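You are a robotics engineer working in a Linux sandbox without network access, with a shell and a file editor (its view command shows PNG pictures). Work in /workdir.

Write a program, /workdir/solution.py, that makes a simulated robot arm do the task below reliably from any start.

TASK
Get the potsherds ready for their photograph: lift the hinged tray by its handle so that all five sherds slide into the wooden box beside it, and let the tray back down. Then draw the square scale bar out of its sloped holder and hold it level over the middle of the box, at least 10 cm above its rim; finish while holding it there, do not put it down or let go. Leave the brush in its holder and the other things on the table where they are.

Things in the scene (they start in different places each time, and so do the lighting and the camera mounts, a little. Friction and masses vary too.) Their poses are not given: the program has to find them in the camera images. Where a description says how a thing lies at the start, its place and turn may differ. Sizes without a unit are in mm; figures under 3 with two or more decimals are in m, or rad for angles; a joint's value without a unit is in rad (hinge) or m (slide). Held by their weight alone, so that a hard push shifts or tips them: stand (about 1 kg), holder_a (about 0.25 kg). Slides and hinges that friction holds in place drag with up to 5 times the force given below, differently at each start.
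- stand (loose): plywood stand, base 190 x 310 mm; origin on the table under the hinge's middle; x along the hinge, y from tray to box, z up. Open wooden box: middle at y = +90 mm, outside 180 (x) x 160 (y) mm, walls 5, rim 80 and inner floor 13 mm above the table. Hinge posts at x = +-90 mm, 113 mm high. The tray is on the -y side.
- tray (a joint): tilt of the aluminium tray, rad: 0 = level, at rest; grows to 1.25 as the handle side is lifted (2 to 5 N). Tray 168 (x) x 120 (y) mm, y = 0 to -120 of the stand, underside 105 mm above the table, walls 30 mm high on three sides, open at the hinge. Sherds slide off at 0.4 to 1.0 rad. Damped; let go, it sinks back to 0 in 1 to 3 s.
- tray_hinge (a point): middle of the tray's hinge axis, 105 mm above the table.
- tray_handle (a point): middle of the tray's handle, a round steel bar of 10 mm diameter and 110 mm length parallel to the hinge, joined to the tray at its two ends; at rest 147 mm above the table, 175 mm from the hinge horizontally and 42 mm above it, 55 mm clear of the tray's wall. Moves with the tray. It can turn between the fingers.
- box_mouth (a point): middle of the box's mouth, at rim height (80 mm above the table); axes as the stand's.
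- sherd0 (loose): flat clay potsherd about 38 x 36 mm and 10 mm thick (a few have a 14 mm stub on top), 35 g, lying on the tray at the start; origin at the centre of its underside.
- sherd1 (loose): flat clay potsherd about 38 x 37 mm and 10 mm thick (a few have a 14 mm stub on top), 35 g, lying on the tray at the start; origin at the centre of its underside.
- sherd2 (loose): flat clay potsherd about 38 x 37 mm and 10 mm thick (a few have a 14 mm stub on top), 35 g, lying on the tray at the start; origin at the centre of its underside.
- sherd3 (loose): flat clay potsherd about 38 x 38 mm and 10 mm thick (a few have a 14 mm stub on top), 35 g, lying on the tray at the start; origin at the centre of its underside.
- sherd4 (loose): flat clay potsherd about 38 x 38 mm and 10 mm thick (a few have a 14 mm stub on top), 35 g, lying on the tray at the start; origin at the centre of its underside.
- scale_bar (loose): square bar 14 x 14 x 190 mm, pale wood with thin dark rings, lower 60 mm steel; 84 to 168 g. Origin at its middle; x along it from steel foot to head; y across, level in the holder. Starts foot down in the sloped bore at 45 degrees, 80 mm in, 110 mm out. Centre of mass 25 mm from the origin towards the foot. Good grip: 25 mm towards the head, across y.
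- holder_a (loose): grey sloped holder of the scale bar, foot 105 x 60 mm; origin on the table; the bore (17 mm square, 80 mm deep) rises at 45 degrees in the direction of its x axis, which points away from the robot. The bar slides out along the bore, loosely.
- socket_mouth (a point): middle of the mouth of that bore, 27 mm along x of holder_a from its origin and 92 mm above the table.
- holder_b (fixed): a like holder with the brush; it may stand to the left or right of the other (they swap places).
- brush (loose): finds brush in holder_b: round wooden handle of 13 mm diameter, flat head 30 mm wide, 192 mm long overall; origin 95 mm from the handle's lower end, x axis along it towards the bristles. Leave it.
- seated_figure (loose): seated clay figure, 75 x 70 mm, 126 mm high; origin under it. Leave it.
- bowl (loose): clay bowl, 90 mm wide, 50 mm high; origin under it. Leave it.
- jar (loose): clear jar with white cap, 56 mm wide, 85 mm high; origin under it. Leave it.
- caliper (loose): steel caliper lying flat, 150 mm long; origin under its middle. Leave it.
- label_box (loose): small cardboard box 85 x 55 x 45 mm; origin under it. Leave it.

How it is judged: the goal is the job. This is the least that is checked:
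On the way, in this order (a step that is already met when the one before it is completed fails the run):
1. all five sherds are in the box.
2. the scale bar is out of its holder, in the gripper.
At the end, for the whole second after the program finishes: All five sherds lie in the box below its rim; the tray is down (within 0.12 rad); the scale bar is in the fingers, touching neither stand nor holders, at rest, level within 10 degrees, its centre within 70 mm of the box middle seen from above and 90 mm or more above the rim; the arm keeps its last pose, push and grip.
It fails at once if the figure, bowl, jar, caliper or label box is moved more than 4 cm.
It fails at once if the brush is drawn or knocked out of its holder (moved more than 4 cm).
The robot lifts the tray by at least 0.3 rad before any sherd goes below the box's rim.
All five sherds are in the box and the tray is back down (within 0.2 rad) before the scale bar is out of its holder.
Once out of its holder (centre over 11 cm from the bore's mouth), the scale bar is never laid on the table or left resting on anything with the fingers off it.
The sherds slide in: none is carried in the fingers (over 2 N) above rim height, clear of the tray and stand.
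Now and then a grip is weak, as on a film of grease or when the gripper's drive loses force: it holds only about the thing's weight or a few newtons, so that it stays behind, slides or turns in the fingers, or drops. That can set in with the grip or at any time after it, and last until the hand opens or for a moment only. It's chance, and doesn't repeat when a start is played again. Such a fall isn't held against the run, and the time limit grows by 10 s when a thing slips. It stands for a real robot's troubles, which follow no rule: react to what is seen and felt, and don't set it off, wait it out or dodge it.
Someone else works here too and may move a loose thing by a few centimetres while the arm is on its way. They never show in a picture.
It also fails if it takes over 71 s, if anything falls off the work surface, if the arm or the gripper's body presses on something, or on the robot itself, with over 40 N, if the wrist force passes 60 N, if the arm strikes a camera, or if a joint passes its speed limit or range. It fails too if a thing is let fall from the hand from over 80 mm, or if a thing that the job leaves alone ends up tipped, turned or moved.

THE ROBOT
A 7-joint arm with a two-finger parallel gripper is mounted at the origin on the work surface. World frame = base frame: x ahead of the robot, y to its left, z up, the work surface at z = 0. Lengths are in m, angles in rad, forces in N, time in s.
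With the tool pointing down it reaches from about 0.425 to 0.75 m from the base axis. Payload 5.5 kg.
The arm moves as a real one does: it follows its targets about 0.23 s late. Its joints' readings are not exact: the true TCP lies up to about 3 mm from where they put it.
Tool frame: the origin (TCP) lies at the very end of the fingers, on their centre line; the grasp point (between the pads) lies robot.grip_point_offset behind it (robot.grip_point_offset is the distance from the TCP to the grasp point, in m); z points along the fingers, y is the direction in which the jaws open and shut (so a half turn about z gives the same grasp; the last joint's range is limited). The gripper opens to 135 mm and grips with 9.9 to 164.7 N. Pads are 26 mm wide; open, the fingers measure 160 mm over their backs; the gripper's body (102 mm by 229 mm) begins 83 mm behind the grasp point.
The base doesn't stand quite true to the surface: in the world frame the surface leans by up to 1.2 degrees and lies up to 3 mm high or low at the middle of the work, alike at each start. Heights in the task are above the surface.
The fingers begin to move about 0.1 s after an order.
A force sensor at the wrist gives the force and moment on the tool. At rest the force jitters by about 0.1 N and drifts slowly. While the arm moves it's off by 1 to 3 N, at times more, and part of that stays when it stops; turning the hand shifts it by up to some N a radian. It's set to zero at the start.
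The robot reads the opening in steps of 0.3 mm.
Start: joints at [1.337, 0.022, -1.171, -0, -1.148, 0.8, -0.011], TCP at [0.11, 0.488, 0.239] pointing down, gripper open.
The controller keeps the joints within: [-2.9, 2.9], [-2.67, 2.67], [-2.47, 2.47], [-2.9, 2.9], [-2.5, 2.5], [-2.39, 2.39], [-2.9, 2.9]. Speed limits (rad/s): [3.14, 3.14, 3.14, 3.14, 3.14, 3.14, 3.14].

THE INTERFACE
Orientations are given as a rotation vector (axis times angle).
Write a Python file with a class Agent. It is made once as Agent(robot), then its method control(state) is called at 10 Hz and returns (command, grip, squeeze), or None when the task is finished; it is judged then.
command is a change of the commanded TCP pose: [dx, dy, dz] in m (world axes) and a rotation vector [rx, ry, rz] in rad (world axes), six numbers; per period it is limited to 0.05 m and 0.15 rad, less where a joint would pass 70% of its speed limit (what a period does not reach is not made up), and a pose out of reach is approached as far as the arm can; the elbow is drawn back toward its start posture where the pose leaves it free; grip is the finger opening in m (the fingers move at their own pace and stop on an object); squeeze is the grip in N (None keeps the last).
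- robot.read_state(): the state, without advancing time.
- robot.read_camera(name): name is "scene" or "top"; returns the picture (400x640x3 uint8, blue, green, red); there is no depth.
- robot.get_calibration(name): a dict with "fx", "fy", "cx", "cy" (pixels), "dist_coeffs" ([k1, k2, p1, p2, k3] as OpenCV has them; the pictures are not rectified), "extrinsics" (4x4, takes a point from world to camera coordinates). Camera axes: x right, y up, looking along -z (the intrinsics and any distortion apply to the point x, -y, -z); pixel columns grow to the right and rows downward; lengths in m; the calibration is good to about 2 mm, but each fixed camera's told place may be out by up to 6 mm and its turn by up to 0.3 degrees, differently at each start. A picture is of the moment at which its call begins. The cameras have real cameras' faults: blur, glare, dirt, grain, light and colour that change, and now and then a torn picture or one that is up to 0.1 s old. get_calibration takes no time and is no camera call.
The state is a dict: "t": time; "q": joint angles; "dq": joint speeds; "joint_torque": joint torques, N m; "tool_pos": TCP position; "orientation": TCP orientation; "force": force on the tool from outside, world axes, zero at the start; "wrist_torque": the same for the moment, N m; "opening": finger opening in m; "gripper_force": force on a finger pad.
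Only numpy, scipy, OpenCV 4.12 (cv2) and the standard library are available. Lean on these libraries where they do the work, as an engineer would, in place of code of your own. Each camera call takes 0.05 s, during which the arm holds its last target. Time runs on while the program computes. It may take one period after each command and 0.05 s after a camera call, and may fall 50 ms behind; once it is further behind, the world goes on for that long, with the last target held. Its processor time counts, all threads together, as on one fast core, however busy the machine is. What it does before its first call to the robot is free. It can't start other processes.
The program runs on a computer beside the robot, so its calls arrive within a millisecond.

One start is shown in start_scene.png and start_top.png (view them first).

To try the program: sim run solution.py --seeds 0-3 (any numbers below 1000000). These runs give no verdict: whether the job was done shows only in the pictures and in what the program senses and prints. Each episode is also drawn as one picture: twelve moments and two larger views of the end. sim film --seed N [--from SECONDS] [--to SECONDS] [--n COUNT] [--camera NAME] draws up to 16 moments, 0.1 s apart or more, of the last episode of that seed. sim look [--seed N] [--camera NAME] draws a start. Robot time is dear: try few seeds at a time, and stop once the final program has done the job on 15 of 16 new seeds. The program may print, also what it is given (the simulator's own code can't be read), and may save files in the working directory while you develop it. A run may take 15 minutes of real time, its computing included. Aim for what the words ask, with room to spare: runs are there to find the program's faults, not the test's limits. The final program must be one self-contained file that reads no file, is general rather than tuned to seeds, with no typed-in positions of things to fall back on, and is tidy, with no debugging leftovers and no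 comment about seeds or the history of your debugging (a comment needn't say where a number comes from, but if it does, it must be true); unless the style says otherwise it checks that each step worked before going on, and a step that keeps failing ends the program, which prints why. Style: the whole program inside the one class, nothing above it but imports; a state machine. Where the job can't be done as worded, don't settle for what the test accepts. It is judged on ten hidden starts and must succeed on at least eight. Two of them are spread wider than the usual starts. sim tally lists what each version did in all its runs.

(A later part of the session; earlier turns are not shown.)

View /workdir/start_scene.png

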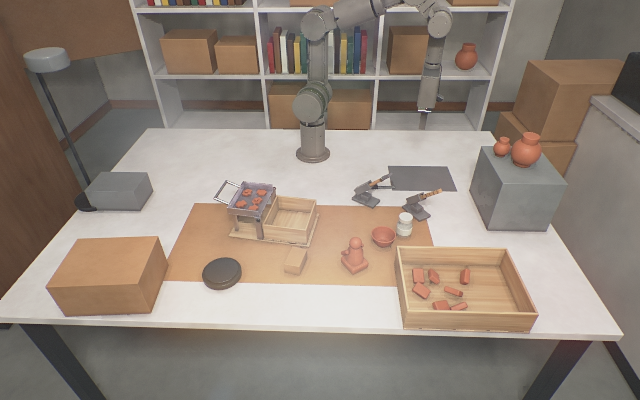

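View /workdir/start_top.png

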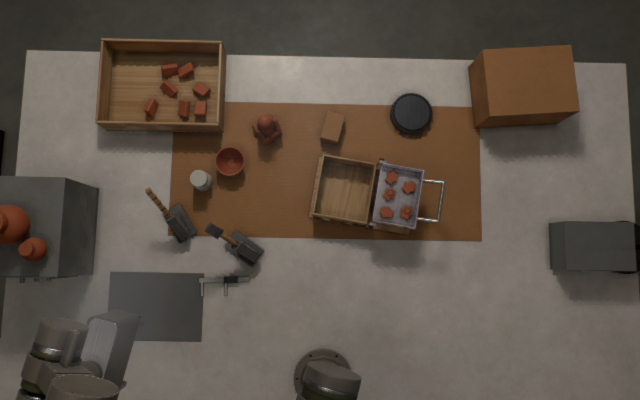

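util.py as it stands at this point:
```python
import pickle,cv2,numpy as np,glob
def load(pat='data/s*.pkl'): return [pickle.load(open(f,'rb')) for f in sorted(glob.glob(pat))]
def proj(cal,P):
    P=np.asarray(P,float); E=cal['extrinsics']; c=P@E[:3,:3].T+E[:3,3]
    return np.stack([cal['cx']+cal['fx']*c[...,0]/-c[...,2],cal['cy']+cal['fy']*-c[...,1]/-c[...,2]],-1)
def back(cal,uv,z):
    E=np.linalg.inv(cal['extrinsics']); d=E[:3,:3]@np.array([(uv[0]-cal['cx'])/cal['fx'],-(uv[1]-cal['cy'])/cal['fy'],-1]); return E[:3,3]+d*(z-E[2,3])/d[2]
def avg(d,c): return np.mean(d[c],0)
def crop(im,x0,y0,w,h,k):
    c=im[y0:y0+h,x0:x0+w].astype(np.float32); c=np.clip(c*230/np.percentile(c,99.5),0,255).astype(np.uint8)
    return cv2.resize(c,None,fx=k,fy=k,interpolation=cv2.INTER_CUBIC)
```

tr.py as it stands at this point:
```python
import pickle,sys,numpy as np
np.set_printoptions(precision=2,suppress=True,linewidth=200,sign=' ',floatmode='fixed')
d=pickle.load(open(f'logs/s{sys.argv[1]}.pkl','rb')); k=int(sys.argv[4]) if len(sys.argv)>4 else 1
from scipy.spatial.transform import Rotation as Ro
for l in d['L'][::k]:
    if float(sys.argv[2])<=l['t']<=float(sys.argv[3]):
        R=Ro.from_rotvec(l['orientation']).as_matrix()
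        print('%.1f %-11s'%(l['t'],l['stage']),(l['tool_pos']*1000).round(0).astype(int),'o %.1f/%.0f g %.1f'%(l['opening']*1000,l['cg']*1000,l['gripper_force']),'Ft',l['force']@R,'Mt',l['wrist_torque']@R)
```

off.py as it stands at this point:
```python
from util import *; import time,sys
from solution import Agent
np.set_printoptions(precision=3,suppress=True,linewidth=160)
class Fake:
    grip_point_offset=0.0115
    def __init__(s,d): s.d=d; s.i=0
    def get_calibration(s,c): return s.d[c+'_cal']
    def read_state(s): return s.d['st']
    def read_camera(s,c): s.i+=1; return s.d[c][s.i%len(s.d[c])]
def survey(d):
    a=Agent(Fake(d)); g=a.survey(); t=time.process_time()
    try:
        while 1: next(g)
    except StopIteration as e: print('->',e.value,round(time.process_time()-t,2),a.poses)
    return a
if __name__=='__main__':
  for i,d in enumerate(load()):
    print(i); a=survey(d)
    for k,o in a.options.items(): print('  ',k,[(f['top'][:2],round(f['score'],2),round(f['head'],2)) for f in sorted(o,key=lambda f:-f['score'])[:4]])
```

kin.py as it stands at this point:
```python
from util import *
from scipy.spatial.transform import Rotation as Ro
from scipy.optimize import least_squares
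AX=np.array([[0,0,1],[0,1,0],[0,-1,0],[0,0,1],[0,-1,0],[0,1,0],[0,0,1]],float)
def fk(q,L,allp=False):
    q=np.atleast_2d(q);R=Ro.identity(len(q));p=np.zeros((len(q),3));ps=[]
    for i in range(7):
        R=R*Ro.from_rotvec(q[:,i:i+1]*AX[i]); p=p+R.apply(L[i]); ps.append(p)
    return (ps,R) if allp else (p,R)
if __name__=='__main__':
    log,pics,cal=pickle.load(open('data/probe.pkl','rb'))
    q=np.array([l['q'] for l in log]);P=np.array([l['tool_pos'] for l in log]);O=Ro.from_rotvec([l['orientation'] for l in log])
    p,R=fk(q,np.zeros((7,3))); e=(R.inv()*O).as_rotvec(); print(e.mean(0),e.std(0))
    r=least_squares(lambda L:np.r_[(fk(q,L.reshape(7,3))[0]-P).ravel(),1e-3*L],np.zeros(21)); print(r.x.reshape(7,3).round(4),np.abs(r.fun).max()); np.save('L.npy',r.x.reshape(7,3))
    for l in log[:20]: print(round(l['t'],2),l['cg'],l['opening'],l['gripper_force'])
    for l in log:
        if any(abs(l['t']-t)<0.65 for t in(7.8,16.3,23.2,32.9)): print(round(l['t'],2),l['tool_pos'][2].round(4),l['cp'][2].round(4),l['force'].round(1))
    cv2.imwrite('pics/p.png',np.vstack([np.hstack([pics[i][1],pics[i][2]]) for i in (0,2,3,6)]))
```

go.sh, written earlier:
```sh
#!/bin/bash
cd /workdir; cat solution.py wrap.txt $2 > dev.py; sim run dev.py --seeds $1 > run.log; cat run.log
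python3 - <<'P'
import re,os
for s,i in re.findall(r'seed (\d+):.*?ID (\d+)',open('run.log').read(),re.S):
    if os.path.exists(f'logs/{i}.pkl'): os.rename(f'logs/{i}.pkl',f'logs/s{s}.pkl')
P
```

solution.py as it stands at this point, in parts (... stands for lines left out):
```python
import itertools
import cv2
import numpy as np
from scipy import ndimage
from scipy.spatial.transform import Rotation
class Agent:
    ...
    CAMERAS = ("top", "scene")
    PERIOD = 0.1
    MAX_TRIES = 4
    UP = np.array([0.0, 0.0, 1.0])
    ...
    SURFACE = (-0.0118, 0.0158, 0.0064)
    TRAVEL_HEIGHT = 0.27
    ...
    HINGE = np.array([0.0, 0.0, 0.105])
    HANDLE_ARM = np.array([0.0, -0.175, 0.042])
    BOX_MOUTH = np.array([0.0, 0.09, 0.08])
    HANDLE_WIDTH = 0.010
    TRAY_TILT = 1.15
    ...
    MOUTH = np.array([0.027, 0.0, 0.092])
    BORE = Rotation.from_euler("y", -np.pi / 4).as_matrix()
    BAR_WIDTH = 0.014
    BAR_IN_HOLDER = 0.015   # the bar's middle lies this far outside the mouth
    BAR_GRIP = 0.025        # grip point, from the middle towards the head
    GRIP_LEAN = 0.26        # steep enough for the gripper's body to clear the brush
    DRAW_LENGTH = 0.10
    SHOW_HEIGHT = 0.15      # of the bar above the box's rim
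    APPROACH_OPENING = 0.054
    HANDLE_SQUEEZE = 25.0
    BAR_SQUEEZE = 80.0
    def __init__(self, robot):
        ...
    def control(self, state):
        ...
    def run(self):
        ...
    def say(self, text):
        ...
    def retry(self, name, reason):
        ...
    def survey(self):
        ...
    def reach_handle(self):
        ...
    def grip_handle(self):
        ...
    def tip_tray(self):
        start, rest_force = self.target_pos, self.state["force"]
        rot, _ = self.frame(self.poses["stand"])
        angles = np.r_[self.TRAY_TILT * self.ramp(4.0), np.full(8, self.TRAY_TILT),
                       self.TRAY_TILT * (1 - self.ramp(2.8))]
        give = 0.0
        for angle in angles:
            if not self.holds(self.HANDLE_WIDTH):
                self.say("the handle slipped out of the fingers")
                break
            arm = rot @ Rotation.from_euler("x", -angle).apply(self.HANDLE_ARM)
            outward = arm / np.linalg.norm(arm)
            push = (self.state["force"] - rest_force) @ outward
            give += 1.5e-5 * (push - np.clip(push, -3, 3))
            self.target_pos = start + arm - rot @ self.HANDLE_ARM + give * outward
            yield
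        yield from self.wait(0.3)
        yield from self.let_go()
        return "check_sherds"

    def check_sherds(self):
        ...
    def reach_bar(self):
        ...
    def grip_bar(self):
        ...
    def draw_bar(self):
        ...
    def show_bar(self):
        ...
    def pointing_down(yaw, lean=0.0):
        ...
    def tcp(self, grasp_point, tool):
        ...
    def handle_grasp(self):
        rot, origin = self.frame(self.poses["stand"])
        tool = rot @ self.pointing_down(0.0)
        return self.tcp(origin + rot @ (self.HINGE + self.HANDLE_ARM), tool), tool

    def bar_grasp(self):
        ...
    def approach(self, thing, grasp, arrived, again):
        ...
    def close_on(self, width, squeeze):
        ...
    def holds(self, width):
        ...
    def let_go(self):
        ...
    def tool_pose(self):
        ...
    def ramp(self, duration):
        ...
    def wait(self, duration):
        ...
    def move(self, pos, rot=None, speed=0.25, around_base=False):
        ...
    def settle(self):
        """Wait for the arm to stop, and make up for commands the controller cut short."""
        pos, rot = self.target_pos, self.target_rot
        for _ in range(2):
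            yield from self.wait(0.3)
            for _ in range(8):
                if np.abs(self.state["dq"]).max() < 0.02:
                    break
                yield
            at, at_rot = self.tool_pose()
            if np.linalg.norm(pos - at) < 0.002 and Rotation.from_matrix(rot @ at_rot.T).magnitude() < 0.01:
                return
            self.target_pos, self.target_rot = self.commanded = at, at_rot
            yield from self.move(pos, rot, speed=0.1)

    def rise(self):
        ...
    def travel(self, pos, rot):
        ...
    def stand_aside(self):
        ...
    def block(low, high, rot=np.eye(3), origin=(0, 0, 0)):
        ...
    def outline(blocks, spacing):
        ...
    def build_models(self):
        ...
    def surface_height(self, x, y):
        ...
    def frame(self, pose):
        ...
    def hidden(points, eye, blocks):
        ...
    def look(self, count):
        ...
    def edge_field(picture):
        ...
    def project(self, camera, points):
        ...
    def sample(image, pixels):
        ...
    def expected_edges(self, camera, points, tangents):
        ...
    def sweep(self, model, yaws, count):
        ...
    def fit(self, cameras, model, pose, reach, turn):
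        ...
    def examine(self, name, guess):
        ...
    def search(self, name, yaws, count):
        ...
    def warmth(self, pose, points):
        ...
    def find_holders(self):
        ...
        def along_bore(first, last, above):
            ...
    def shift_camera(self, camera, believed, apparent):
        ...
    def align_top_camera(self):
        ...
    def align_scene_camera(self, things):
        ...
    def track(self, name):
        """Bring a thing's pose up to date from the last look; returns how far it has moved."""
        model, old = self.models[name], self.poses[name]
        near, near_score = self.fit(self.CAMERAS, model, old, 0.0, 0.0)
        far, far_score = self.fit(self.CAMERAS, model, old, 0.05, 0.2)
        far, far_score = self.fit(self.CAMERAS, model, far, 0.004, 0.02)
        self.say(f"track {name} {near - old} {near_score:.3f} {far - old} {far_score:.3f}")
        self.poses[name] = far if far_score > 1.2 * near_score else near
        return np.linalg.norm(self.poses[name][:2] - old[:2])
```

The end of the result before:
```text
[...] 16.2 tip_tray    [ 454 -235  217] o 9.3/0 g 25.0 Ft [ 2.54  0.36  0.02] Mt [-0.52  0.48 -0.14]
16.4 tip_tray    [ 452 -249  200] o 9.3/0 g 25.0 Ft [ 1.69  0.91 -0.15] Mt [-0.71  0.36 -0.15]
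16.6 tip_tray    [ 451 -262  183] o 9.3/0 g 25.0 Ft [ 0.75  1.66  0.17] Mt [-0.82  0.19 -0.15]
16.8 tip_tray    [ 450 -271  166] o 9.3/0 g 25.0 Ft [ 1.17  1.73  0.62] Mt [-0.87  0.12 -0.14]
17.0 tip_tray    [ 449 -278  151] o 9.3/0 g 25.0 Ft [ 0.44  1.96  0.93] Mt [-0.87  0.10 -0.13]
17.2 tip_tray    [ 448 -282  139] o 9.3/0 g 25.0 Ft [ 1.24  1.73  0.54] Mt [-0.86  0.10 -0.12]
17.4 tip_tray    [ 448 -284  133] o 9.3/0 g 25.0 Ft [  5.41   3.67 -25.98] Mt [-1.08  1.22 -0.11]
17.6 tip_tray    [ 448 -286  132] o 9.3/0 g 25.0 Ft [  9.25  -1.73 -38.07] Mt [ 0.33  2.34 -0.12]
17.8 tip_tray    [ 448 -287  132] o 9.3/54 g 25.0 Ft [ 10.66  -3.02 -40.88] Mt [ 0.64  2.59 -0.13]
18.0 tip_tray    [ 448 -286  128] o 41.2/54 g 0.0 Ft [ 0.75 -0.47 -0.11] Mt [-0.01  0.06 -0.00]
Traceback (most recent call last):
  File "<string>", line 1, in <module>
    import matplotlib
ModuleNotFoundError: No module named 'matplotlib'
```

```bash
cd /workdir; cat > v1.py <<'E'
from util import *
rows=[]
for s in(0,1,2):
    d=pickle.load(open(f'logs/s{s}.pkl','rb')); row=[]
    for stage,c in(('check_sherds','top'),('reach_bar','scene'),('draw_bar','scene'),('show_bar','scene'),('show_bar','top')):
        k=[k for k in d['K'] if k['stage']==stage][-1]
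        p=k['st']['tool_pos'] if stage!='check_sherds' else np.r_[k['poses']['stand'][:2],0.08]
        u=proj(d['cal'][c],p); w=130 if c=='top' else 104
        row.append(crop(k[c],int(u[0]-w/2),int(u[1]-w/2),w,w,390/w))
    rows.append(np.hstack(row))
    print(s,[round(l['gripper_force']) for l in d['L'] if l['stage'] in('draw_bar','show_bar')], d['L'][-1]['q'].round(2))
cv2.imwrite('pics/o.png',np.vstack(rows))
E
python3 v1.py
```

View /workdir/pics/o.png

```text
0 [80, 80, 80, 80, 80, 80, 80, 80, 80, 80, 80, 80, 80, 80, 80, 80, 80, 80, 80, 80, 80, 80, 80, 80, 80, 80, 80, 80, 80, 80, 80, 80, 80, 80, 80, 80, 80, 80, 80, 80, 80, 80, 80, 80, 80, 80, 80, 80, 80, 80, 80, 80, 80, 80, 80, 80, 80, 80, 80, 80, 80, 80, 80, 80, 80, 80, 80, 80] [ 0.28  0.42 -0.96 -0.53 -0.92  0.95 -1.43]
1 [80, 80, 80, 80, 80, 60, 22, 21, 21, 21, 21, 21, 21, 21, 21, 80, 80, 80, 80, 80, 80, 80, 80, 80, 80, 80, 80, 80, 80, 80, 80, 80, 80, 80, 80, 80, 80, 80, 80, 80, 80, 80, 80, 80, 80, 80, 80, 80, 80, 80, 80, 80, 80, 80, 80, 80] [ 0.59  0.29 -1.09 -0.48 -1.08  0.95 -1.14]
2 [80, 80, 80, 80, 80, 80, 80, 80, 80, 80, 80, 80, 80, 80, 80, 80, 80, 80, 80, 80, 80, 80, 80, 80, 80, 80, 80, 80, 80, 80, 80, 80, 80, 80, 80, 80, 80, 80, 80, 80, 80, 80, 80, 80, 80, 80, 80, 80, 80, 80, 80, 80, 80, 80, 80, 80, 80, 80, 80, 80, 80] [ 0.5   0.12 -1.28 -0.5  -1.14  0.83 -1.22]
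```

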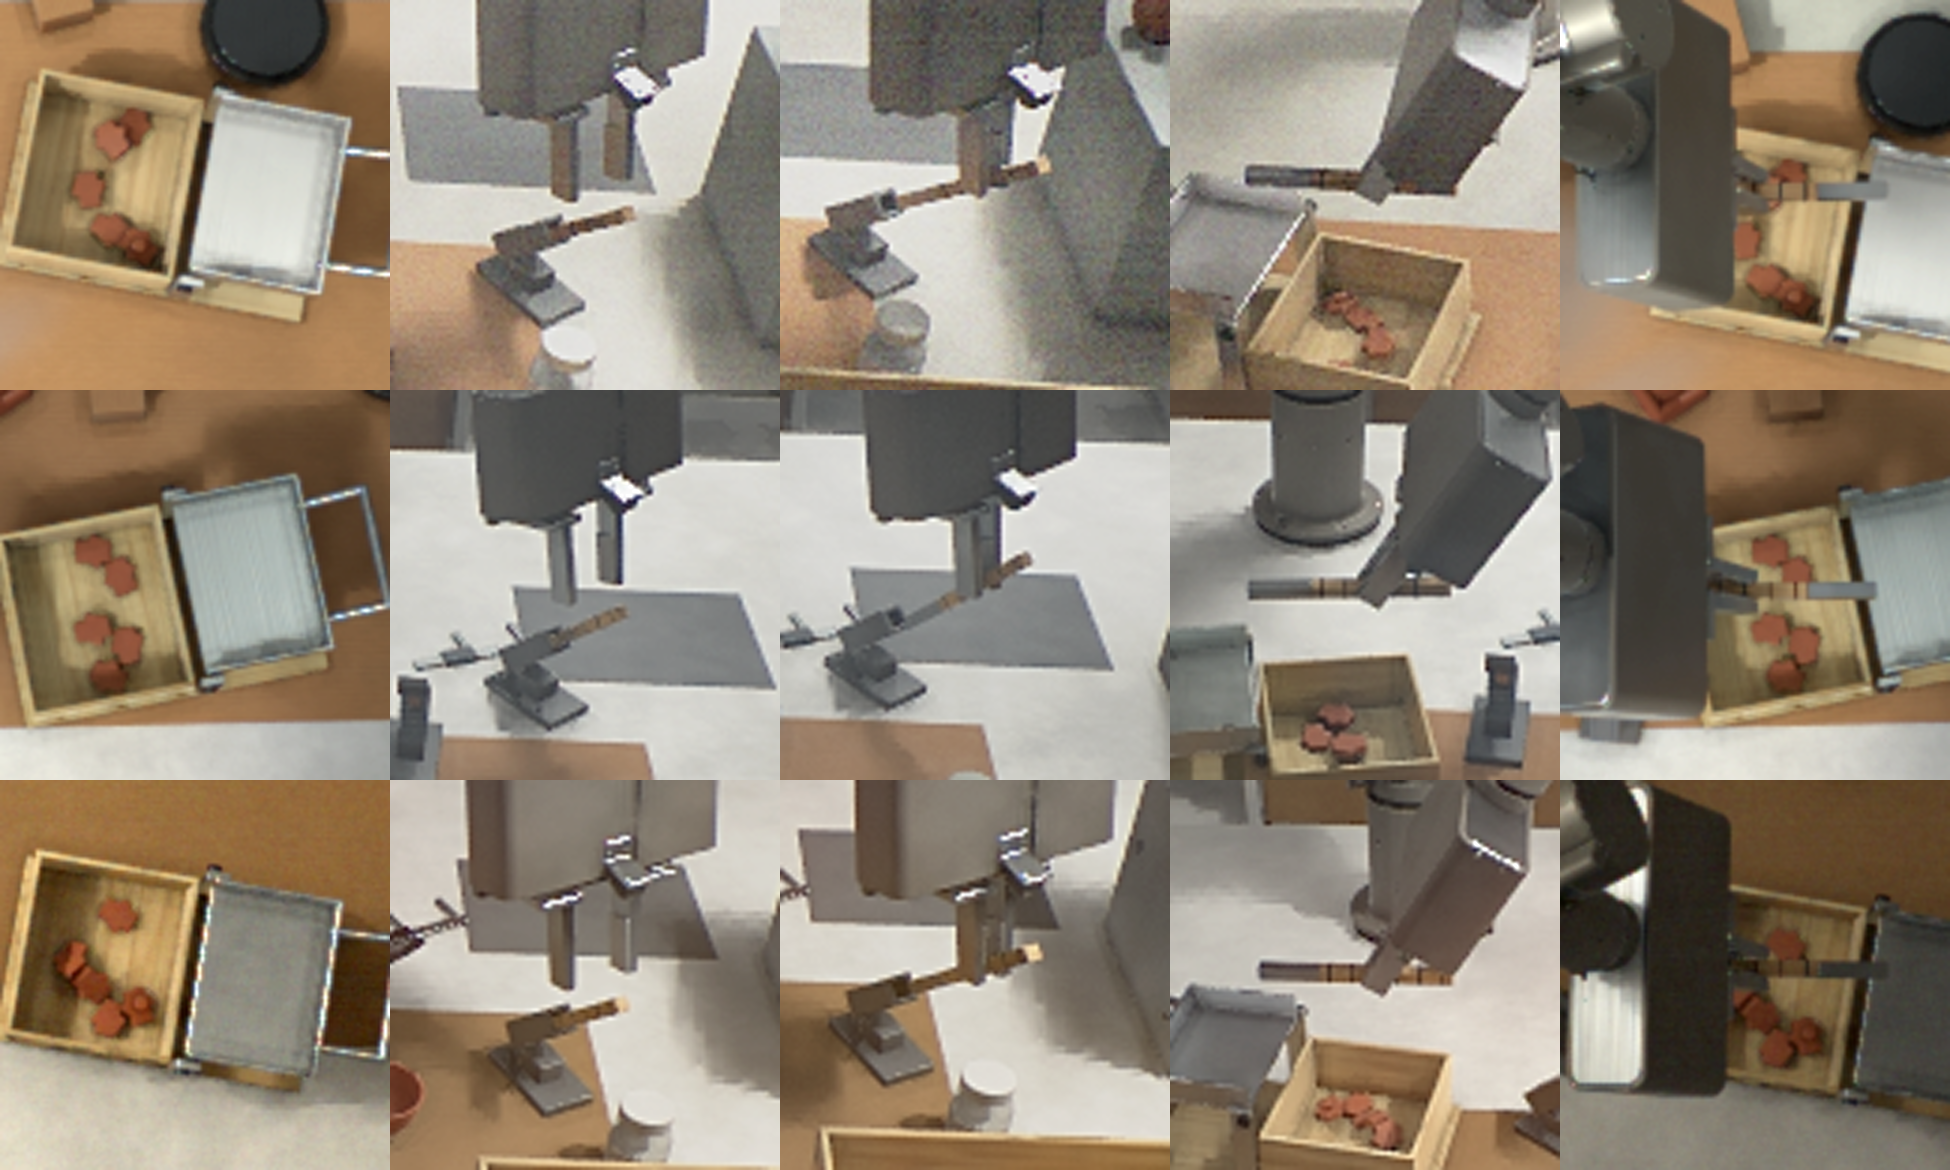

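```bash
cd /workdir; python3 - <<'E'
s=open('solution.py').read()
s=s.replace("self.TRAY_TILT * (1 - self.ramp(2.8))]","self.TRAY_TILT - (self.TRAY_TILT - 0.08) * self.ramp(2.8)]")
s=s.replace("< 0.002 and Rotation.from_matrix(rot @ at_rot.T).magnitude() < 0.01","< 0.007 and Rotation.from_matrix(rot @ at_rot.T).magnitude() < 0.03")
s=s.replace("rot @ (self.HINGE + self.HANDLE_ARM), tool), tool","rot @ (self.HINGE + self.HANDLE_ARM - 0.004 * self.UP), tool), tool")
s=s.replace('''        self.say(f"track {name} {near - old} {near_score:.3f} {far - old} {far_score:.3f}")''','''        if np.linalg.norm((far - old)[:2]) > 0.004: self.say(f"track {name} {near - old} {near_score:.3f} {far - old} {far_score:.3f}")''')
open('solution.py','w').write(s)
E
./go.sh 3-12 | grep -v -E "s  (survey|reach_handle|grip_handle|tip_tray|check_sherds|reach_bar|grip_bar|draw_bar|show_bar)$|printed|ID|drawn"
cat > v1.py <<'E'
from util import *; import sys
rows=[]
for s in sys.argv[1:]:
    d=pickle.load(open(f'logs/s{s}.pkl','rb')); row=[]
    for stage,c in(('check_sherds','top'),('draw_bar','scene'),(d['K'][-1]['stage'],'scene')):
        k=([k for k in d['K'] if k['stage']==stage] or d['K'])[-1]
        p=k['st']['tool_pos'] if stage!='check_sherds' else np.r_[k['poses']['stand'][:2],0.08]
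        u=proj(d['cal'][c],p); w=130 if c=='top' else 104
        row.append(crop(k[c],int(u[0]-w/2),max(0,int(u[1]-w/2)),w,w,312/w))
    im=np.hstack(row); cv2.putText(im,s,(5,25),0,1,(255,255,0),2); rows.append(im)
    w=[(round(l['t'],1),l['stage'],round(l['gripper_force'])) for l in d['L'] if l['cg']==0 and l['stage'][:4]!='grip' and l['gripper_force']<0.8*(25 if 'tray' in l['stage'] else 80)]
    if w: print(s,'weak',len(w),w[0],w[-1])
if len(rows)%2: rows.append(rows[0]*0)
cv2.imwrite('pics/o.png',np.vstack([np.hstack(rows[i:i+2]) for i in range(0,len(rows),2)]))
E
python3 v1.py $(seq 3 12)
```

View /workdir/pics/o.png

```text
seed 3: ran (34.03 s, 0.93 s of it while the program computed)
  peaks (forces smoothed over 0.04 s; joint_speed as a share of its limit): {'wrist_N': 10.82, 'joint_speed': 0.31}
     32.5 s  done
seed 4: ran (36.18 s, 0.88 s of it while the program computed)
  peaks (forces smoothed over 0.04 s; joint_speed as a share of its limit): {'wrist_N': 20.49, 'joint_speed': 0.41}
     20.0 s  track stand [ 0.002  0.007 -0.012] 0.388 [ 0.003  0.008 -0.012] 0.391
     34.7 s  done
seed 5: ran (34.93 s, 0.83 s of it while the program computed)
  peaks (forces smoothed over 0.04 s; joint_speed as a share of its limit): {'wrist_N': 14.66, 'joint_speed': 0.35}
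     20.4 s  track stand [ 0.001 -0.005 -0.004] 0.374 [ 0.001 -0.005 -0.004] 0.373
     33.4 s  done
seed 6: ran (34.28 s, 1.07 s of it while the program computed)
  peaks (forces smoothed over 0.04 s; joint_speed as a share of its limit): {'wrist_N': 11.75, 'joint_speed': 0.36}
     20.0 s  track stand [-0.001  0.007  0.   ] 0.381 [-0.001  0.007  0.   ] 0.381
     32.8 s  done
seed 7: ran (34.64 s, 0.94 s of it while the program computed)
  peaks (forces smoothed over 0.04 s; joint_speed as a share of its limit): {'wrist_N': 10.79, 'joint_speed': 0.39}
     20.0 s  track stand [0.001 0.007 0.004] 0.342 [0.001 0.01  0.004] 0.367
     33.1 s  done
seed 8: ran (36.6 s, 1.0 s of it while the program computed)
  peaks (forces smoothed over 0.04 s; joint_speed as a share of its limit): {'wrist_N': 23.5, 'joint_speed': 0.39}
     35.1 s  done
seed 9: ran (38.58 s, 1.08 s of it while the program computed)
  peaks (forces smoothed over 0.04 s; joint_speed as a share of its limit): {'wrist_N': 16.5, 'joint_speed': 0.28}
     37.1 s  done
seed 10: ran (34.49 s, 0.79 s of it while the program computed)
  peaks (forces smoothed over 0.04 s; joint_speed as a share of its limit): {'wrist_N': 11.81, 'joint_speed': 0.39}
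     33.0 s  done
seed 11: ran (34.24 s, 0.94 s of it while the program computed)
  peaks (forces smoothed over 0.04 s; joint_speed as a share of its limit): {'wrist_N': 15.45, 'joint_speed': 0.4}
     32.7 s  done
seed 12: ran (35.29 s, 1.09 s of it while the program computed)
  peaks (forces smoothed over 0.04 s; joint_speed as a share of its limit): {'wrist_N': 9.38, 'joint_speed': 0.29}
     33.8 s  done
10 run
6 weak 15 (27.5, 'draw_bar', 28) (28.9, 'draw_bar', 28)
7 weak 1 (30.5, 'show_bar', 60) (30.5, 'show_bar', 60)
10 weak 15 (27.6, 'draw_bar', 45) (29.0, 'draw_bar', 45)
```

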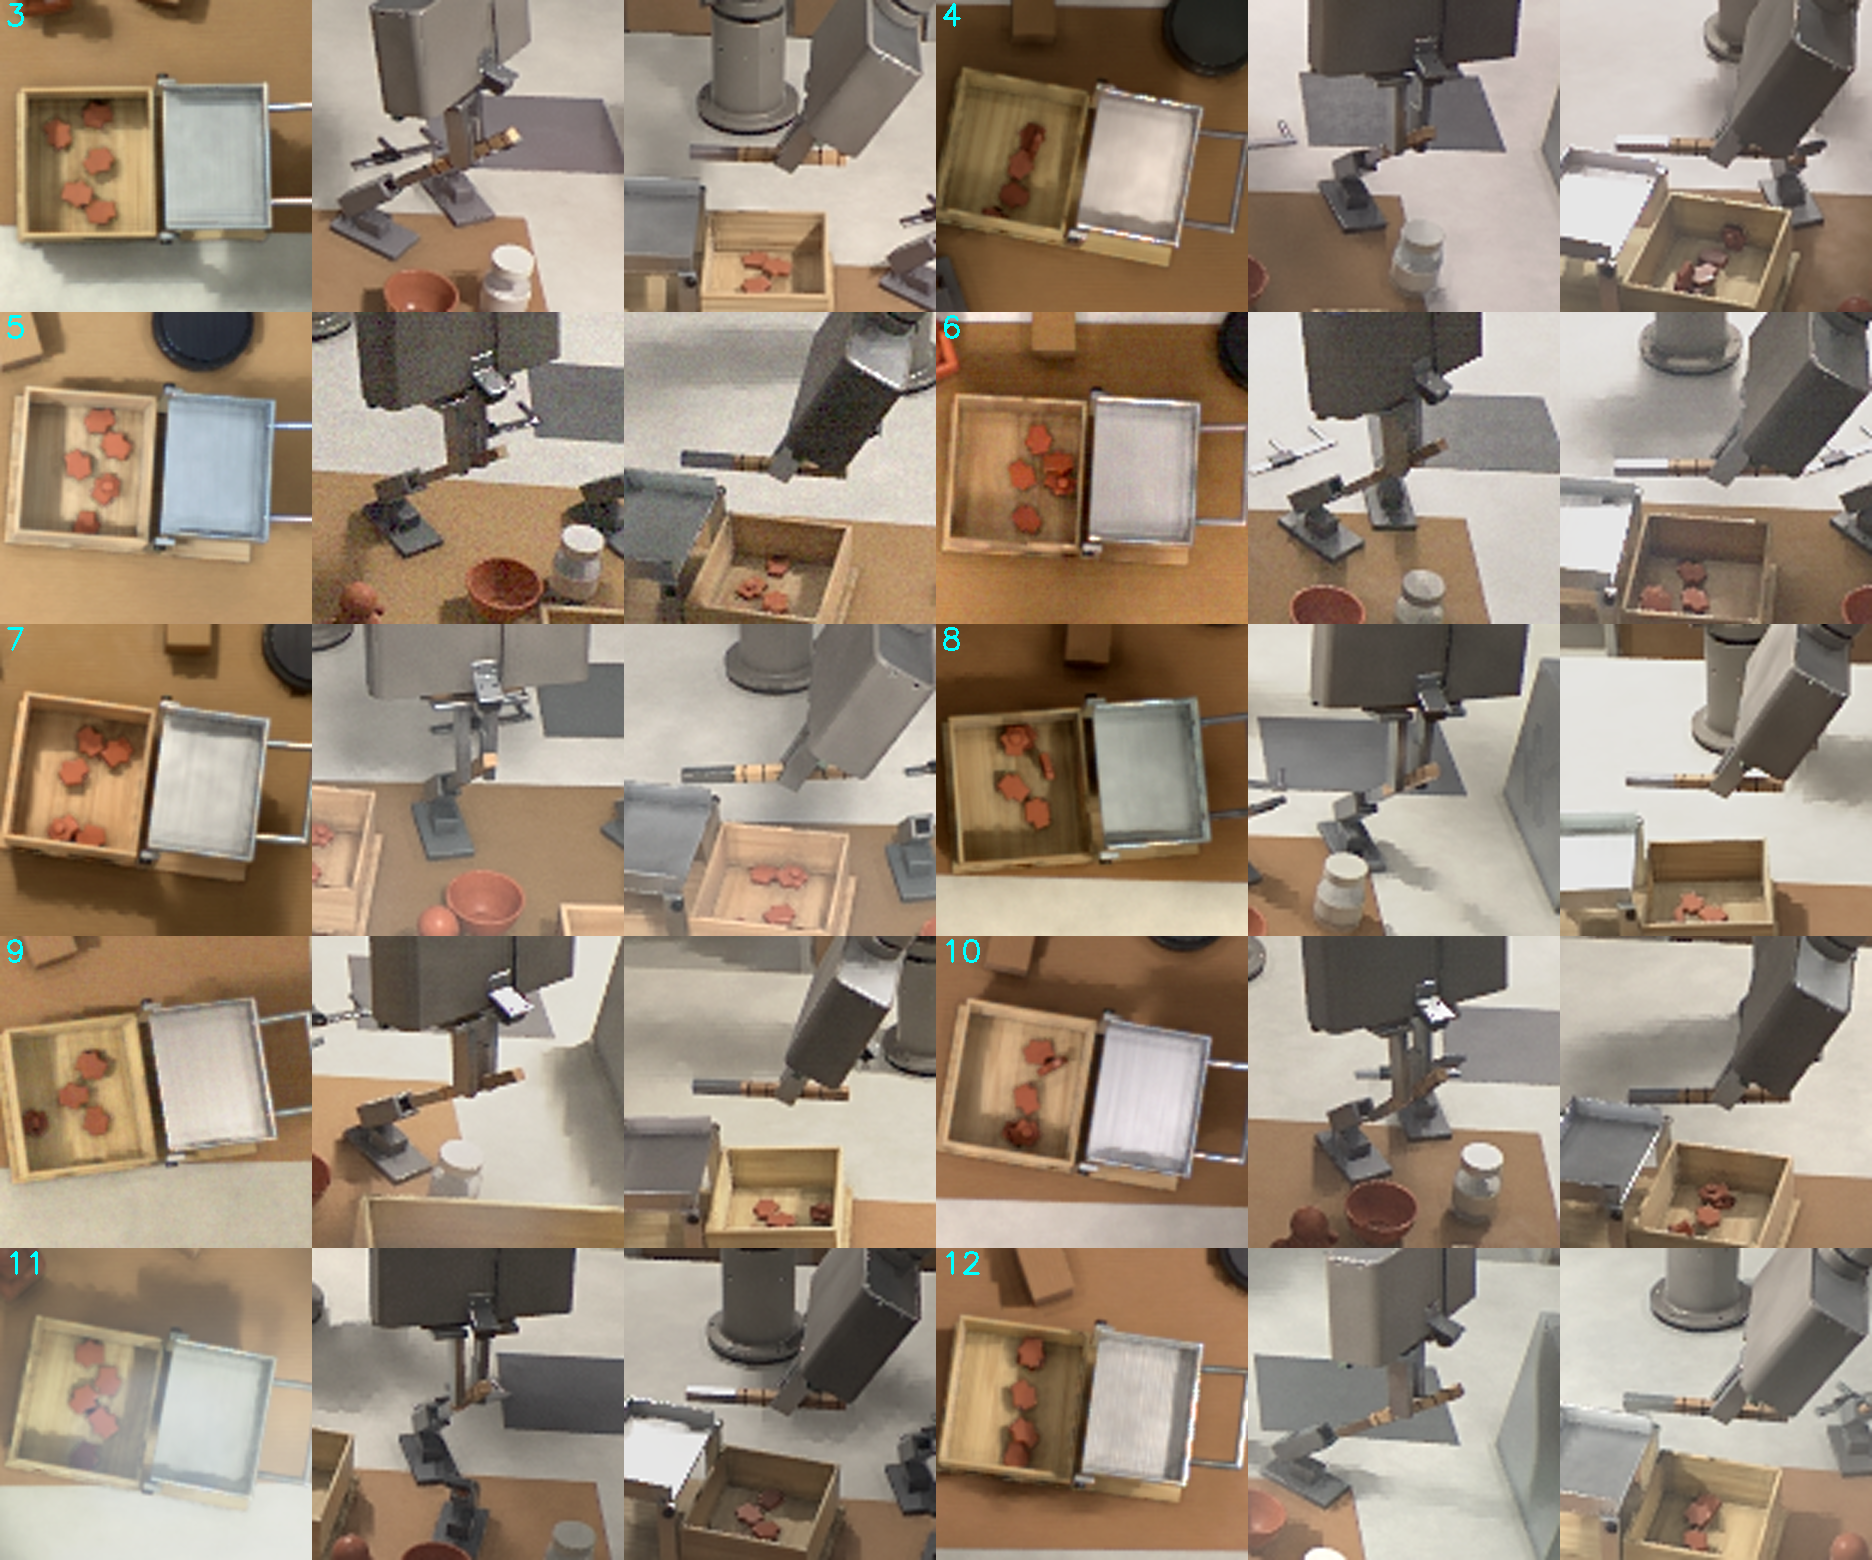

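```bash
cd /workdir; python3 tr.py 6 26.6 29.6; echo;  python3 tr.py 10 27 29.4; echo; python3 tr.py 7 30.2 30.8; python3 - <<'E'
import pickle,numpy as np
np.set_printoptions(precision=1,suppress=True)
for s in range(3,13):
    L=pickle.load(open(f'logs/s{s}.pkl','rb'))['L']; o={}
    for l in L:
        f=np.linalg.norm(l['force'])
        if f>o.get(l['stage'],(0,))[0]: o[l['stage']]=(round(float(f),1),round(l['t'],1))
    first=[next((round(l['opening']*1000,1) for l in L if l['stage']==st and l['gripper_force']>0.05),0) for st in('grip_handle','grip_bar')]
    print(s,{k:v for k,v in o.items() if v[0]>5},first)
E
sim tally
```

```text
26.7 grip_bar    [ 496  305  107] o 22.5/14 g 0.0 Ft [-0.22 -0.41 -0.40] Mt [-0.03  0.48  0.03]
26.8 grip_bar    [ 496  306  107] o 18.7/10 g 0.0 Ft [-0.34 -0.56 -0.52] Mt [-0.02  0.48  0.03]
26.9 grip_bar    [ 496  306  107] o 14.5/6 g 0.1 Ft [-0.31 -0.88 -0.76] Mt [ 0.05  0.50  0.02]
27.0 grip_bar    [ 496  306  107] o 13.8/0 g 24.9 Ft [ 0.04 -0.47 -1.51] Mt [-0.03  0.61  0.02]
27.1 grip_bar    [ 496  306  107] o 13.5/0 g 79.9 Ft [ 0.49  0.27 -2.54] Mt [-0.25  0.72  0.06]
27.2 grip_bar    [ 496  306  107] o 13.8/0 g 28.5 Ft [-1.80 -0.96 -0.95] Mt [ 0.07  0.13 -0.02]
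27.3 grip_bar    [ 496  306  107] o 13.8/0 g 27.8 Ft [-1.80 -0.78 -1.17] Mt [ 0.05  0.12  0.01]
27.4 grip_bar    [ 496  305  107] o 13.8/0 g 27.8 Ft [-1.99 -0.92 -1.82] Mt [ 0.08  0.01  0.01]
27.5 draw_bar    [ 496  305  107] o 13.8/0 g 27.8 Ft [-2.17 -0.92 -2.06] Mt [ 0.11  0.01 -0.00]
27.6 draw_bar    [ 496  305  107] o 13.8/0 g 27.8 Ft [-2.45 -1.01 -2.11] Mt [ 0.12  0.01  0.00]
27.7 draw_bar    [ 496  305  107] o 13.8/0 g 27.8 Ft [-2.44 -1.30 -2.00] Mt [ 0.13  0.00  0.00]
27.8 draw_bar    [ 495  305  107] o 13.8/0 g 27.8 Ft [-2.17 -1.19 -2.12] Mt [ 0.12  0.00 -0.01]
27.9 draw_bar    [ 495  305  107] o 13.8/0 g 27.8 Ft [ 1.20 -0.76  1.20] Mt [ 0.04  0.68  0.01]
28.0 draw_bar    [ 498  306  111] o 13.8/0 g 27.8 Ft [ 1.28 -1.35  0.34] Mt [-0.02  0.70  0.03]
28.1 draw_bar    [ 502  309  115] o 13.8/0 g 27.8 Ft [ 0.05 -0.67  0.78] Mt [ 0.00  0.67  0.02]
28.2 draw_bar    [ 505  314  121] o 13.8/0 g 27.8 Ft [ 0.42 -0.37  0.18] Mt [-0.00  0.74  0.02]
28.3 draw_bar    [ 509  318  126] o 13.8/0 g 27.8 Ft [ 0.55 -0.91  0.59] Mt [ 0.14  0.65 -0.01]
28.4 draw_bar    [ 513  323  132] o 13.8/0 g 27.8 Ft [ 0.03 -1.71  0.57] Mt [ 0.16  0.62 -0.02]
28.5 draw_bar    [ 517  328  139] o 13.8/0 g 27.8 Ft [ 0.24 -0.53  0.76] Mt [-0.04  0.59  0.03]
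28.6 draw_bar    [ 522  331  145] o 13.8/0 g 27.8 Ft [ 0.54 -0.60  0.73] Mt [-0.00  0.58  0.02]
28.7 draw_bar    [ 527  335  152] o 13.8/0 g 27.8 Ft [ 0.60 -0.53  1.17] Mt [-0.01  0.58  0.03]
28.8 draw_bar    [ 531  339  158] o 13.8/0 g 27.8 Ft [ 0.10 -0.25  1.57] Mt [-0.02  0.56  0.03]
28.9 draw_bar    [ 535  342  163] o 13.8/0 g 27.8 Ft [-0.09 -0.89  1.26] Mt [-0.02  0.55  0.02]
29.0 draw_bar    [ 539  346  168] o 13.5/0 g 80.0 Ft [-0.54 -0.33  1.07] Mt [-0.01  0.46  0.02]
29.1 draw_bar    [ 542  348  172] o 13.5/0 g 80.0 Ft [-0.37 -0.19  1.30] Mt [-0.01  0.49  0.03]
29.2 draw_bar    [ 544  350  175] o 13.5/0 g 80.0 Ft [-0.31 -0.75  1.23] Mt [-0.02  0.48  0.03]
29.3 draw_bar    [ 545  351  177] o 13.5/0 g 80.0 Ft [ 0.17 -0.63  0.87] Mt [-0.01  0.49  0.02]
29.4 draw_bar    [ 546  352  178] o 13.5/0 g 80.0 Ft [-0.02 -0.35  1.04] Mt [-0.02  0.50  0.03]
29.5 show_bar    [ 546  352  179] o 13.5/0 g 80.0 Ft [ 0.00 -0.50  0.87] Mt [-0.01  0.52  0.02]

27.1 grip_bar    [ 518  242  107] o 13.8/0 g 24.7 Ft [ 0.50 -0.30 -0.19] Mt [ 0.12  0.68 -0.01]
27.2 grip_bar    [ 518  241  107] o 13.5/0 g 51.5 Ft [-1.47  0.26 -0.84] Mt [-0.11  0.23  0.06]
27.3 grip_bar    [ 518  241  107] o 13.8/0 g 45.0 Ft [-1.98  0.51 -0.63] Mt [-0.08  0.11  0.04]
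27.4 grip_bar    [ 518  241  107] o 13.8/0 g 44.9 Ft [-2.24  0.20 -1.02] Mt [-0.03  0.02  0.02]
27.5 grip_bar    [ 518  241  107] o 13.8/0 g 44.9 Ft [-2.59  0.25 -1.71] Mt [-0.00 -0.04  0.02]
27.6 draw_bar    [ 518  241  107] o 13.8/0 g 44.9 Ft [-2.55 -0.09 -1.93] Mt [ 0.01 -0.08  0.02]
27.7 draw_bar    [ 517  241  106] o 13.8/0 g 44.9 Ft [-2.13 -0.32 -3.13] Mt [ 0.08  0.04  0.02]
27.8 draw_bar    [ 517  241  106] o 13.8/0 g 44.9 Ft [-2.93  0.18 -3.28] Mt [ 0.05 -0.12  0.00]
27.9 draw_bar    [ 517  241  106] o 13.8/0 g 44.9 Ft [-3.14 -0.20 -2.82] Mt [ 0.08 -0.24  0.00]
28.0 draw_bar    [ 516  241  107] o 13.8/0 g 44.9 Ft [ 0.75  0.20  1.85] Mt [-0.02  0.72  0.02]
28.1 draw_bar    [ 519  243  111] o 13.8/0 g 44.9 Ft [ 0.98 -0.08  1.94] Mt [-0.02  0.78  0.02]
28.2 draw_bar    [ 523  245  115] o 13.8/0 g 44.9 Ft [ 1.10  0.20  0.47] Mt [-0.01  0.75  0.02]
28.3 draw_bar    [ 528  248  121] o 13.8/0 g 44.9 Ft [ 0.47  0.71  1.28] Mt [-0.02  0.78  0.01]
28.4 draw_bar    [ 533  251  126] o 13.8/0 g 44.9 Ft [ 0.75  0.42  1.91] Mt [ 0.00  0.82  0.02]
28.5 draw_bar    [ 538  254  132] o 13.8/0 g 44.9 Ft [ 0.41  0.05  1.40] Mt [-0.01  0.81  0.02]
28.6 draw_bar    [ 543  257  139] o 13.8/0 g 44.9 Ft [ 0.51 -0.19  1.44] Mt [ 0.06  0.75 -0.00]
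28.7 draw_bar    [ 549  261  145] o 13.8/0 g 44.9 Ft [ 0.44  0.62  1.87] Mt [ 0.04  0.69 -0.02]
28.8 draw_bar    [ 555  263  152] o 13.8/0 g 44.9 Ft [ 0.25 -0.10  2.01] Mt [ 0.00  0.62  0.02]
28.9 draw_bar    [ 560  265  158] o 13.8/0 g 44.9 Ft [-0.58 -0.02  1.30] Mt [-0.01  0.59  0.01]
29.0 draw_bar    [ 565  268  163] o 13.8/0 g 44.9 Ft [-0.38 -0.07  1.42] Mt [-0.01  0.59  0.02]
29.1 draw_bar    [ 569  270  168] o 13.5/0 g 80.2 Ft [-0.09 -0.61  2.86] Mt [ 0.03  0.29  0.01]
29.2 draw_bar    [ 572  272  172] o 13.5/0 g 80.0 Ft [ 0.36  0.15  1.55] Mt [-0.02  0.54  0.02]
29.3 draw_bar    [ 575  273  175] o 13.5/0 g 80.0 Ft [ 0.03  0.57  1.65] Mt [-0.01  0.54  0.00]
29.4 draw_bar    [ 576  274  177] o 13.5/0 g 80.0 Ft [-0.26  0.08  1.73] Mt [-0.02  0.53  0.01]

30.2 show_bar    [ 630  230  260] o 13.5/0 g 79.9 Ft [-0.20 -0.66 -0.07] Mt [ 0.00  0.51 -0.00]
30.3 show_bar    [ 629  230  266] o 13.5/0 g 79.9 Ft [ 0.79 -0.89  0.66] Mt [-0.03  0.55  0.00]
30.4 show_bar    [ 628  228  268] o 13.5/0 g 79.9 Ft [ 0.44 -0.02  0.65] Mt [-0.04  0.54  0.02]
30.5 show_bar    [ 627  224  269] o 13.5/0 g 59.9 Ft [ 0.75 -0.18  1.17] Mt [-0.17  0.52  0.02]
30.6 show_bar    [ 626  220  269] o 13.5/0 g 80.0 Ft [-0.41 -0.29  1.28] Mt [-0.08  0.40  0.01]
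30.7 show_bar    [ 623  214  269] o 13.5/0 g 80.0 Ft [ 0.94  0.39  0.24] Mt [-0.21  0.37  0.01]
3 {'tip_tray': (10.9, 13.3), 'draw_bar': (7.5, 27.5)} [10.6, 18.7]
4 {'grip_handle': (17.3, 9.5), 'tip_tray': (20.7, 9.9), 'draw_bar': (11.5, 29.0)} [18.7, 22.5]
5 {'tip_tray': (14.4, 15.5), 'draw_bar': (6.6, 28.2)} [14.8, 14.5]
6 {'grip_handle': (9.1, 9.6), 'tip_tray': (12.6, 13.8)} [10.6, 14.5]
7 {'grip_handle': (8.1, 9.5), 'tip_tray': (11.3, 10.0), 'draw_bar': (6.2, 27.5)} [10.6, 18.7]
8 {'grip_handle': (5.1, 8.9), 'tip_tray': (22.2, 15.1), 'draw_bar': (17.8, 29.2)} [14.8, 14.5]
9 {'tip_tray': (8.8, 14.0), 'draw_bar': (18.0, 30.6)} [10.6, 18.7]
10 {'tip_tray': (11.6, 13.6)} [14.8, 14.8]
11 {'tip_tray': (15.1, 14.9), 'draw_bar': (5.9, 27.4)} [9.3, 14.5]
12 {'tip_tray': (9.1, 14.4), 'draw_bar': (6.8, 28.0)} [14.8, 18.7]
version 1, cap.py: 2 runs, on seeds 0-1; peak wrist force 0 N, highest fall 0 mm, largest shift of a thing to be left alone 0 mm
version 2, cap.py: 12 runs, on seeds 0-11; peak wrist force 0 N, highest fall 0 mm, largest shift of a thing to be left alone 0 mm
version 3, probe.py: 1 runs, on seeds 9; peak wrist force 22 N, highest fall 0 mm, largest shift of a thing to be left alone 0 mm
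version 4, dev.py: 3 runs, on seeds 0-2; peak wrist force 45 N, highest fall 58 mm, largest shift of a thing to be left alone 0 mm
version 5, dev.py: 10 runs, on seeds 3-12; peak wrist force 24 N, highest fall 60 mm, largest shift of a thing to be left alone 0 mm
The program as it stands hasn't run.
```

```bash
cd /workdir; cat > t5.py <<'E'
from off import *
from kin import fk,AX
from scipy.spatial.transform import Rotation as Ro
def agent(d,k):
    a=Agent(Fake({'top_cal':d['cal']['top'],'scene_cal':d['cal']['scene'],'st':k['st']})); a.projection=k['proj']; a.poses=dict(k['poses'])
    a.pictures={c:k[c].astype(np.float32) for c in a.CAMERAS}; a.edges={c:a.edge_field(p) for c,p in a.pictures.items()}; return a
if __name__=='__main__':
  rows=[]
  for s in range(13):
    d=pickle.load(open(f'logs/s{s}.pkl','rb')); k=[k for k in d['K'] if k['stage']=='check_sherds'][0]; a=agent(d,k); p0=a.poses['stand']; a.say=lambda t:0; a.track('stand')
    def patch(img,pose,x,y,z):
        R,o=a.frame(pose); g=np.stack(np.meshgrid(np.arange(*x,0.002),np.arange(*y,0.002),[z]),-1)[:,:,0]
        c=np.log(a.sample(cv2.GaussianBlur(img.astype(np.float32),(0,0),1),a.project('top',o+g@R.T))+3); return c[...,2]-c[...,1]-0.5*(c[...,1]-c[...,0])
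    t0=patch(d['K'][0]['top'],p0,(-.078,.078),(-.114,-.003),0.112); t1=patch(k['top'],a.poses['stand'],(-.078,.078),(-.114,-.003),0.112)
    b0=patch(d['K'][0]['top'],p0,(-.09,.09),(0.0,.17),0.08); b1=patch(k['top'],a.poses['stand'],(-.09,.09),(0,.17),0.08)
    print(s,'tray0',np.percentile(t0,[30,90]),'tray1',np.percentile(t1,[50,99.5]),'box0',np.percentile(b0,[50,99.5]),'box1',np.percentile(b1,[50,94,99]),'rim',np.percentile(b1[4:9],[50,98]))
  L=np.load('L.npy'); q0=np.array([1.337,0.022,-1.171,0,-1.148,0.8,-0.011])
  def go(q,p,R,n=25):
    p0,R0=fk(q,L); rv=(Ro.from_matrix(R)*R0.inv()).as_rotvec()[0]; mx=np.abs(q)
    for u in np.r_[np.linspace(0,1,n),1,1]:
        pt,Rt=p0[0]+u*(p-p0[0]),Ro.from_rotvec(u*rv)*R0
        for _ in range(2):
            ps,Rs=fk(np.vstack([q,q+1e-5*np.eye(7)]),L); J=np.c_[ps[1:]-ps[0],(Rs[1:]*Rs[0].inv()).as_rotvec()].T/1e-5
            e=np.r_[pt-ps[0],(Rt*Rs[0].inv()).as_rotvec()[0]]; Ji=J.T@np.linalg.inv(J@J.T+1e-5*np.eye(6)); q=q+Ji@e+0.1*(np.eye(7)-Ji@J)@((q0-q)*[0,1,1,1,1,1,0])
        mx=np.maximum(mx,abs(q))
    return q,np.linalg.norm(e)
  for x,y in((0.45,0.1),(0.65,0.1),(0.45,-0.2),(0.66,-0.15)):
    for side in(1,-1):
      q,_=go(q0,np.array([x,y,.3]),Agent.pointing_down(0)); q1,e=go(q,np.array([x,y,.22]),Agent.pointing_down(side*1.57,-0.52))
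      q2,e2=go(q1,np.array([x,y,.25]),Agent.pointing_down(side*1.57,-1.1))
      out=[]
      for off in(0.9,1.2):
        q3,e3=go(q1,np.array([x,y,.34]),Agent.pointing_down(np.arctan2(y,x)-side*off,np.pi/2)@Ro.from_euler('z',-side*np.pi/2).as_matrix()); out+=[q3.round(2),round(e3,3)]
      print(x,y,side,q1.round(2),q2.round(2),round(e2,3),*out)
E
python3 t5.py
```

```text
0 tray0 [-0.026  0.305] tray1 [-0.026 -0.004] box0 [-0.018  0.086] box1 [-0.014  0.309  0.359] rim [-0.019  0.036]
1 tray0 [-0.075  0.376] tray1 [-0.071 -0.052] box0 [-0.059  0.009] box1 [-0.044  0.332  0.376] rim [-0.048  0.006]
2 tray0 [-0.021  0.366] tray1 [-0.03   0.014] box0 [-0.023  0.117] box1 [-0.016  0.349  0.41 ] rim [-0.023  0.022]
3 tray0 [-0.044  0.306] tray1 [-0.047 -0.03 ] box0 [-0.008  0.059] box1 [-0.003  0.292  0.329] rim [-0.015  0.029]
4 tray0 [0.039 0.365] tray1 [0.039 0.118] box0 [-0.024  0.125] box1 [-0.032  0.299  0.429] rim [-0.019  0.059]
5 tray0 [-0.049  0.346] tray1 [-0.056 -0.028] box0 [0.028 0.114] box1 [0.036 0.334 0.363] rim [0.02  0.064]
6 tray0 [0.051 0.46 ] tray1 [0.041 0.083] box0 [0.091 0.189] box1 [0.109 0.475 0.553] rim [0.098 0.216]
7 tray0 [-0.004  0.38 ] tray1 [-0.006  0.016] box0 [0.077 0.186] box1 [0.086 0.374 0.413] rim [0.078 0.187]
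8 tray0 [-0.041  0.369] tray1 [-0.045 -0.   ] box0 [0.001 0.26 ] box1 [0.008 0.335 0.387] rim [-0.01   0.092]
9 tray0 [0.024 0.335] tray1 [0.018 0.047] box0 [-0.013  0.106] box1 [0.001 0.308 0.385] rim [-0.001  0.079]
10 tray0 [0.04 0.43] tray1 [0.038 0.065] box0 [0.069 0.198] box1 [0.075 0.395 0.471] rim [0.078 0.141]
11 tray0 [-0.056  0.253] tray1 [-0.036 -0.029] box0 [-0.041  0.014] box1 [-0.015  0.181  0.225] rim [-0.019 -0.005]
12 tray0 [0.021 0.358] tray1 [0.02  0.056] box0 [0.016 0.096] box1 [0.023 0.356 0.397] rim [0.032 0.074]
0.45 0.1 1 [ 0.69  0.17 -1.2  -0.45 -1.17  0.9  -1.05] [ 0.93  0.57 -1.06 -0.82 -1.14  1.19 -0.96] 0.0 [ 1.53  0.   -2.1  -1.21 -1.44  0.67  0.63] 0.0 [ 1.33  0.31 -1.73 -1.18 -1.36  0.86  0.6 ] 0.0
0.45 0.1 -1 [-0.39 -0.09 -1.43  0.52 -1.23  0.73  1.34] [-0.76  0.2  -1.48  0.89 -1.28  0.88  1.05] 0.0 [-1.17 -0.02 -2.05  1.2  -1.49  0.72 -0.59] 0.0 [-0.96  0.29 -1.69  1.18 -1.39  0.91 -0.56] 0.0
0.65 0.1 1 [ 0.5   0.66 -0.66 -0.51 -0.79  1.25 -1.26] [ 0.7   1.01 -0.52 -1.01 -0.65  1.55 -1.25] 0.0 [ 1.04  0.29 -1.81 -1.46 -1.16  0.6   0.54] 0.0 [ 0.96  0.62 -1.34 -1.39 -1.1   0.88  0.43] 0.0
0.65 0.1 -1 [-0.26  0.46 -0.88  0.53 -0.91  0.99  1.46] [-0.55  0.67 -0.93  1.02 -0.96  1.08  1.27] 0.0 [-0.81  0.27 -1.77  1.44 -1.18  0.65 -0.48] 0.0 [-0.72  0.61 -1.31  1.39 -1.12  0.92 -0.38] 0.0
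0.45 -0.2 1 [ 0.14 -0.13 -1.51 -0.53 -1.19  0.62 -1.55] [ 0.56  0.08 -1.68 -0.95 -1.26  0.7  -1.11] 0.0 [ 0.81  0.04 -2.07 -1.26 -1.39  0.66  0.61] 0.0 [ 0.64  0.35 -1.68 -1.22 -1.31  0.86  0.57] 0.0
0.45 -0.2 -1 [-0.83  0.34 -0.99  0.42 -1.1   1.07  0.92] [-1.03  0.76 -0.76  0.83 -0.99  1.48  0.97] 0.0 [-1.73  0.02 -2.02  1.24 -1.44  0.7  -0.57] 0.0 [-1.54  0.33 -1.64  1.22 -1.34  0.91 -0.53] 0.0
0.66 -0.15 1 [ 0.15  0.47 -0.89 -0.53 -0.88  0.94 -1.54] [ 0.44  0.66 -1.   -1.03 -0.94  0.97 -1.28] 0.0 [ 0.63  0.32 -1.77 -1.48 -1.13  0.6   0.53] 0.0 [ 0.56  0.66 -1.29 -1.41 -1.07  0.88  0.41] 0.0
0.66 -0.15 -1 [-0.56  0.77 -0.5   0.51 -0.7   1.41  1.22] [-0.74  1.17 -0.25  1.07 -0.44  1.86  1.33] 0.0 [-1.16  0.3  -1.73  1.45 -1.16  0.65 -0.47] 0.0 [-1.07  0.64 -1.26  1.41 -1.09  0.93 -0.36] 0.0
```

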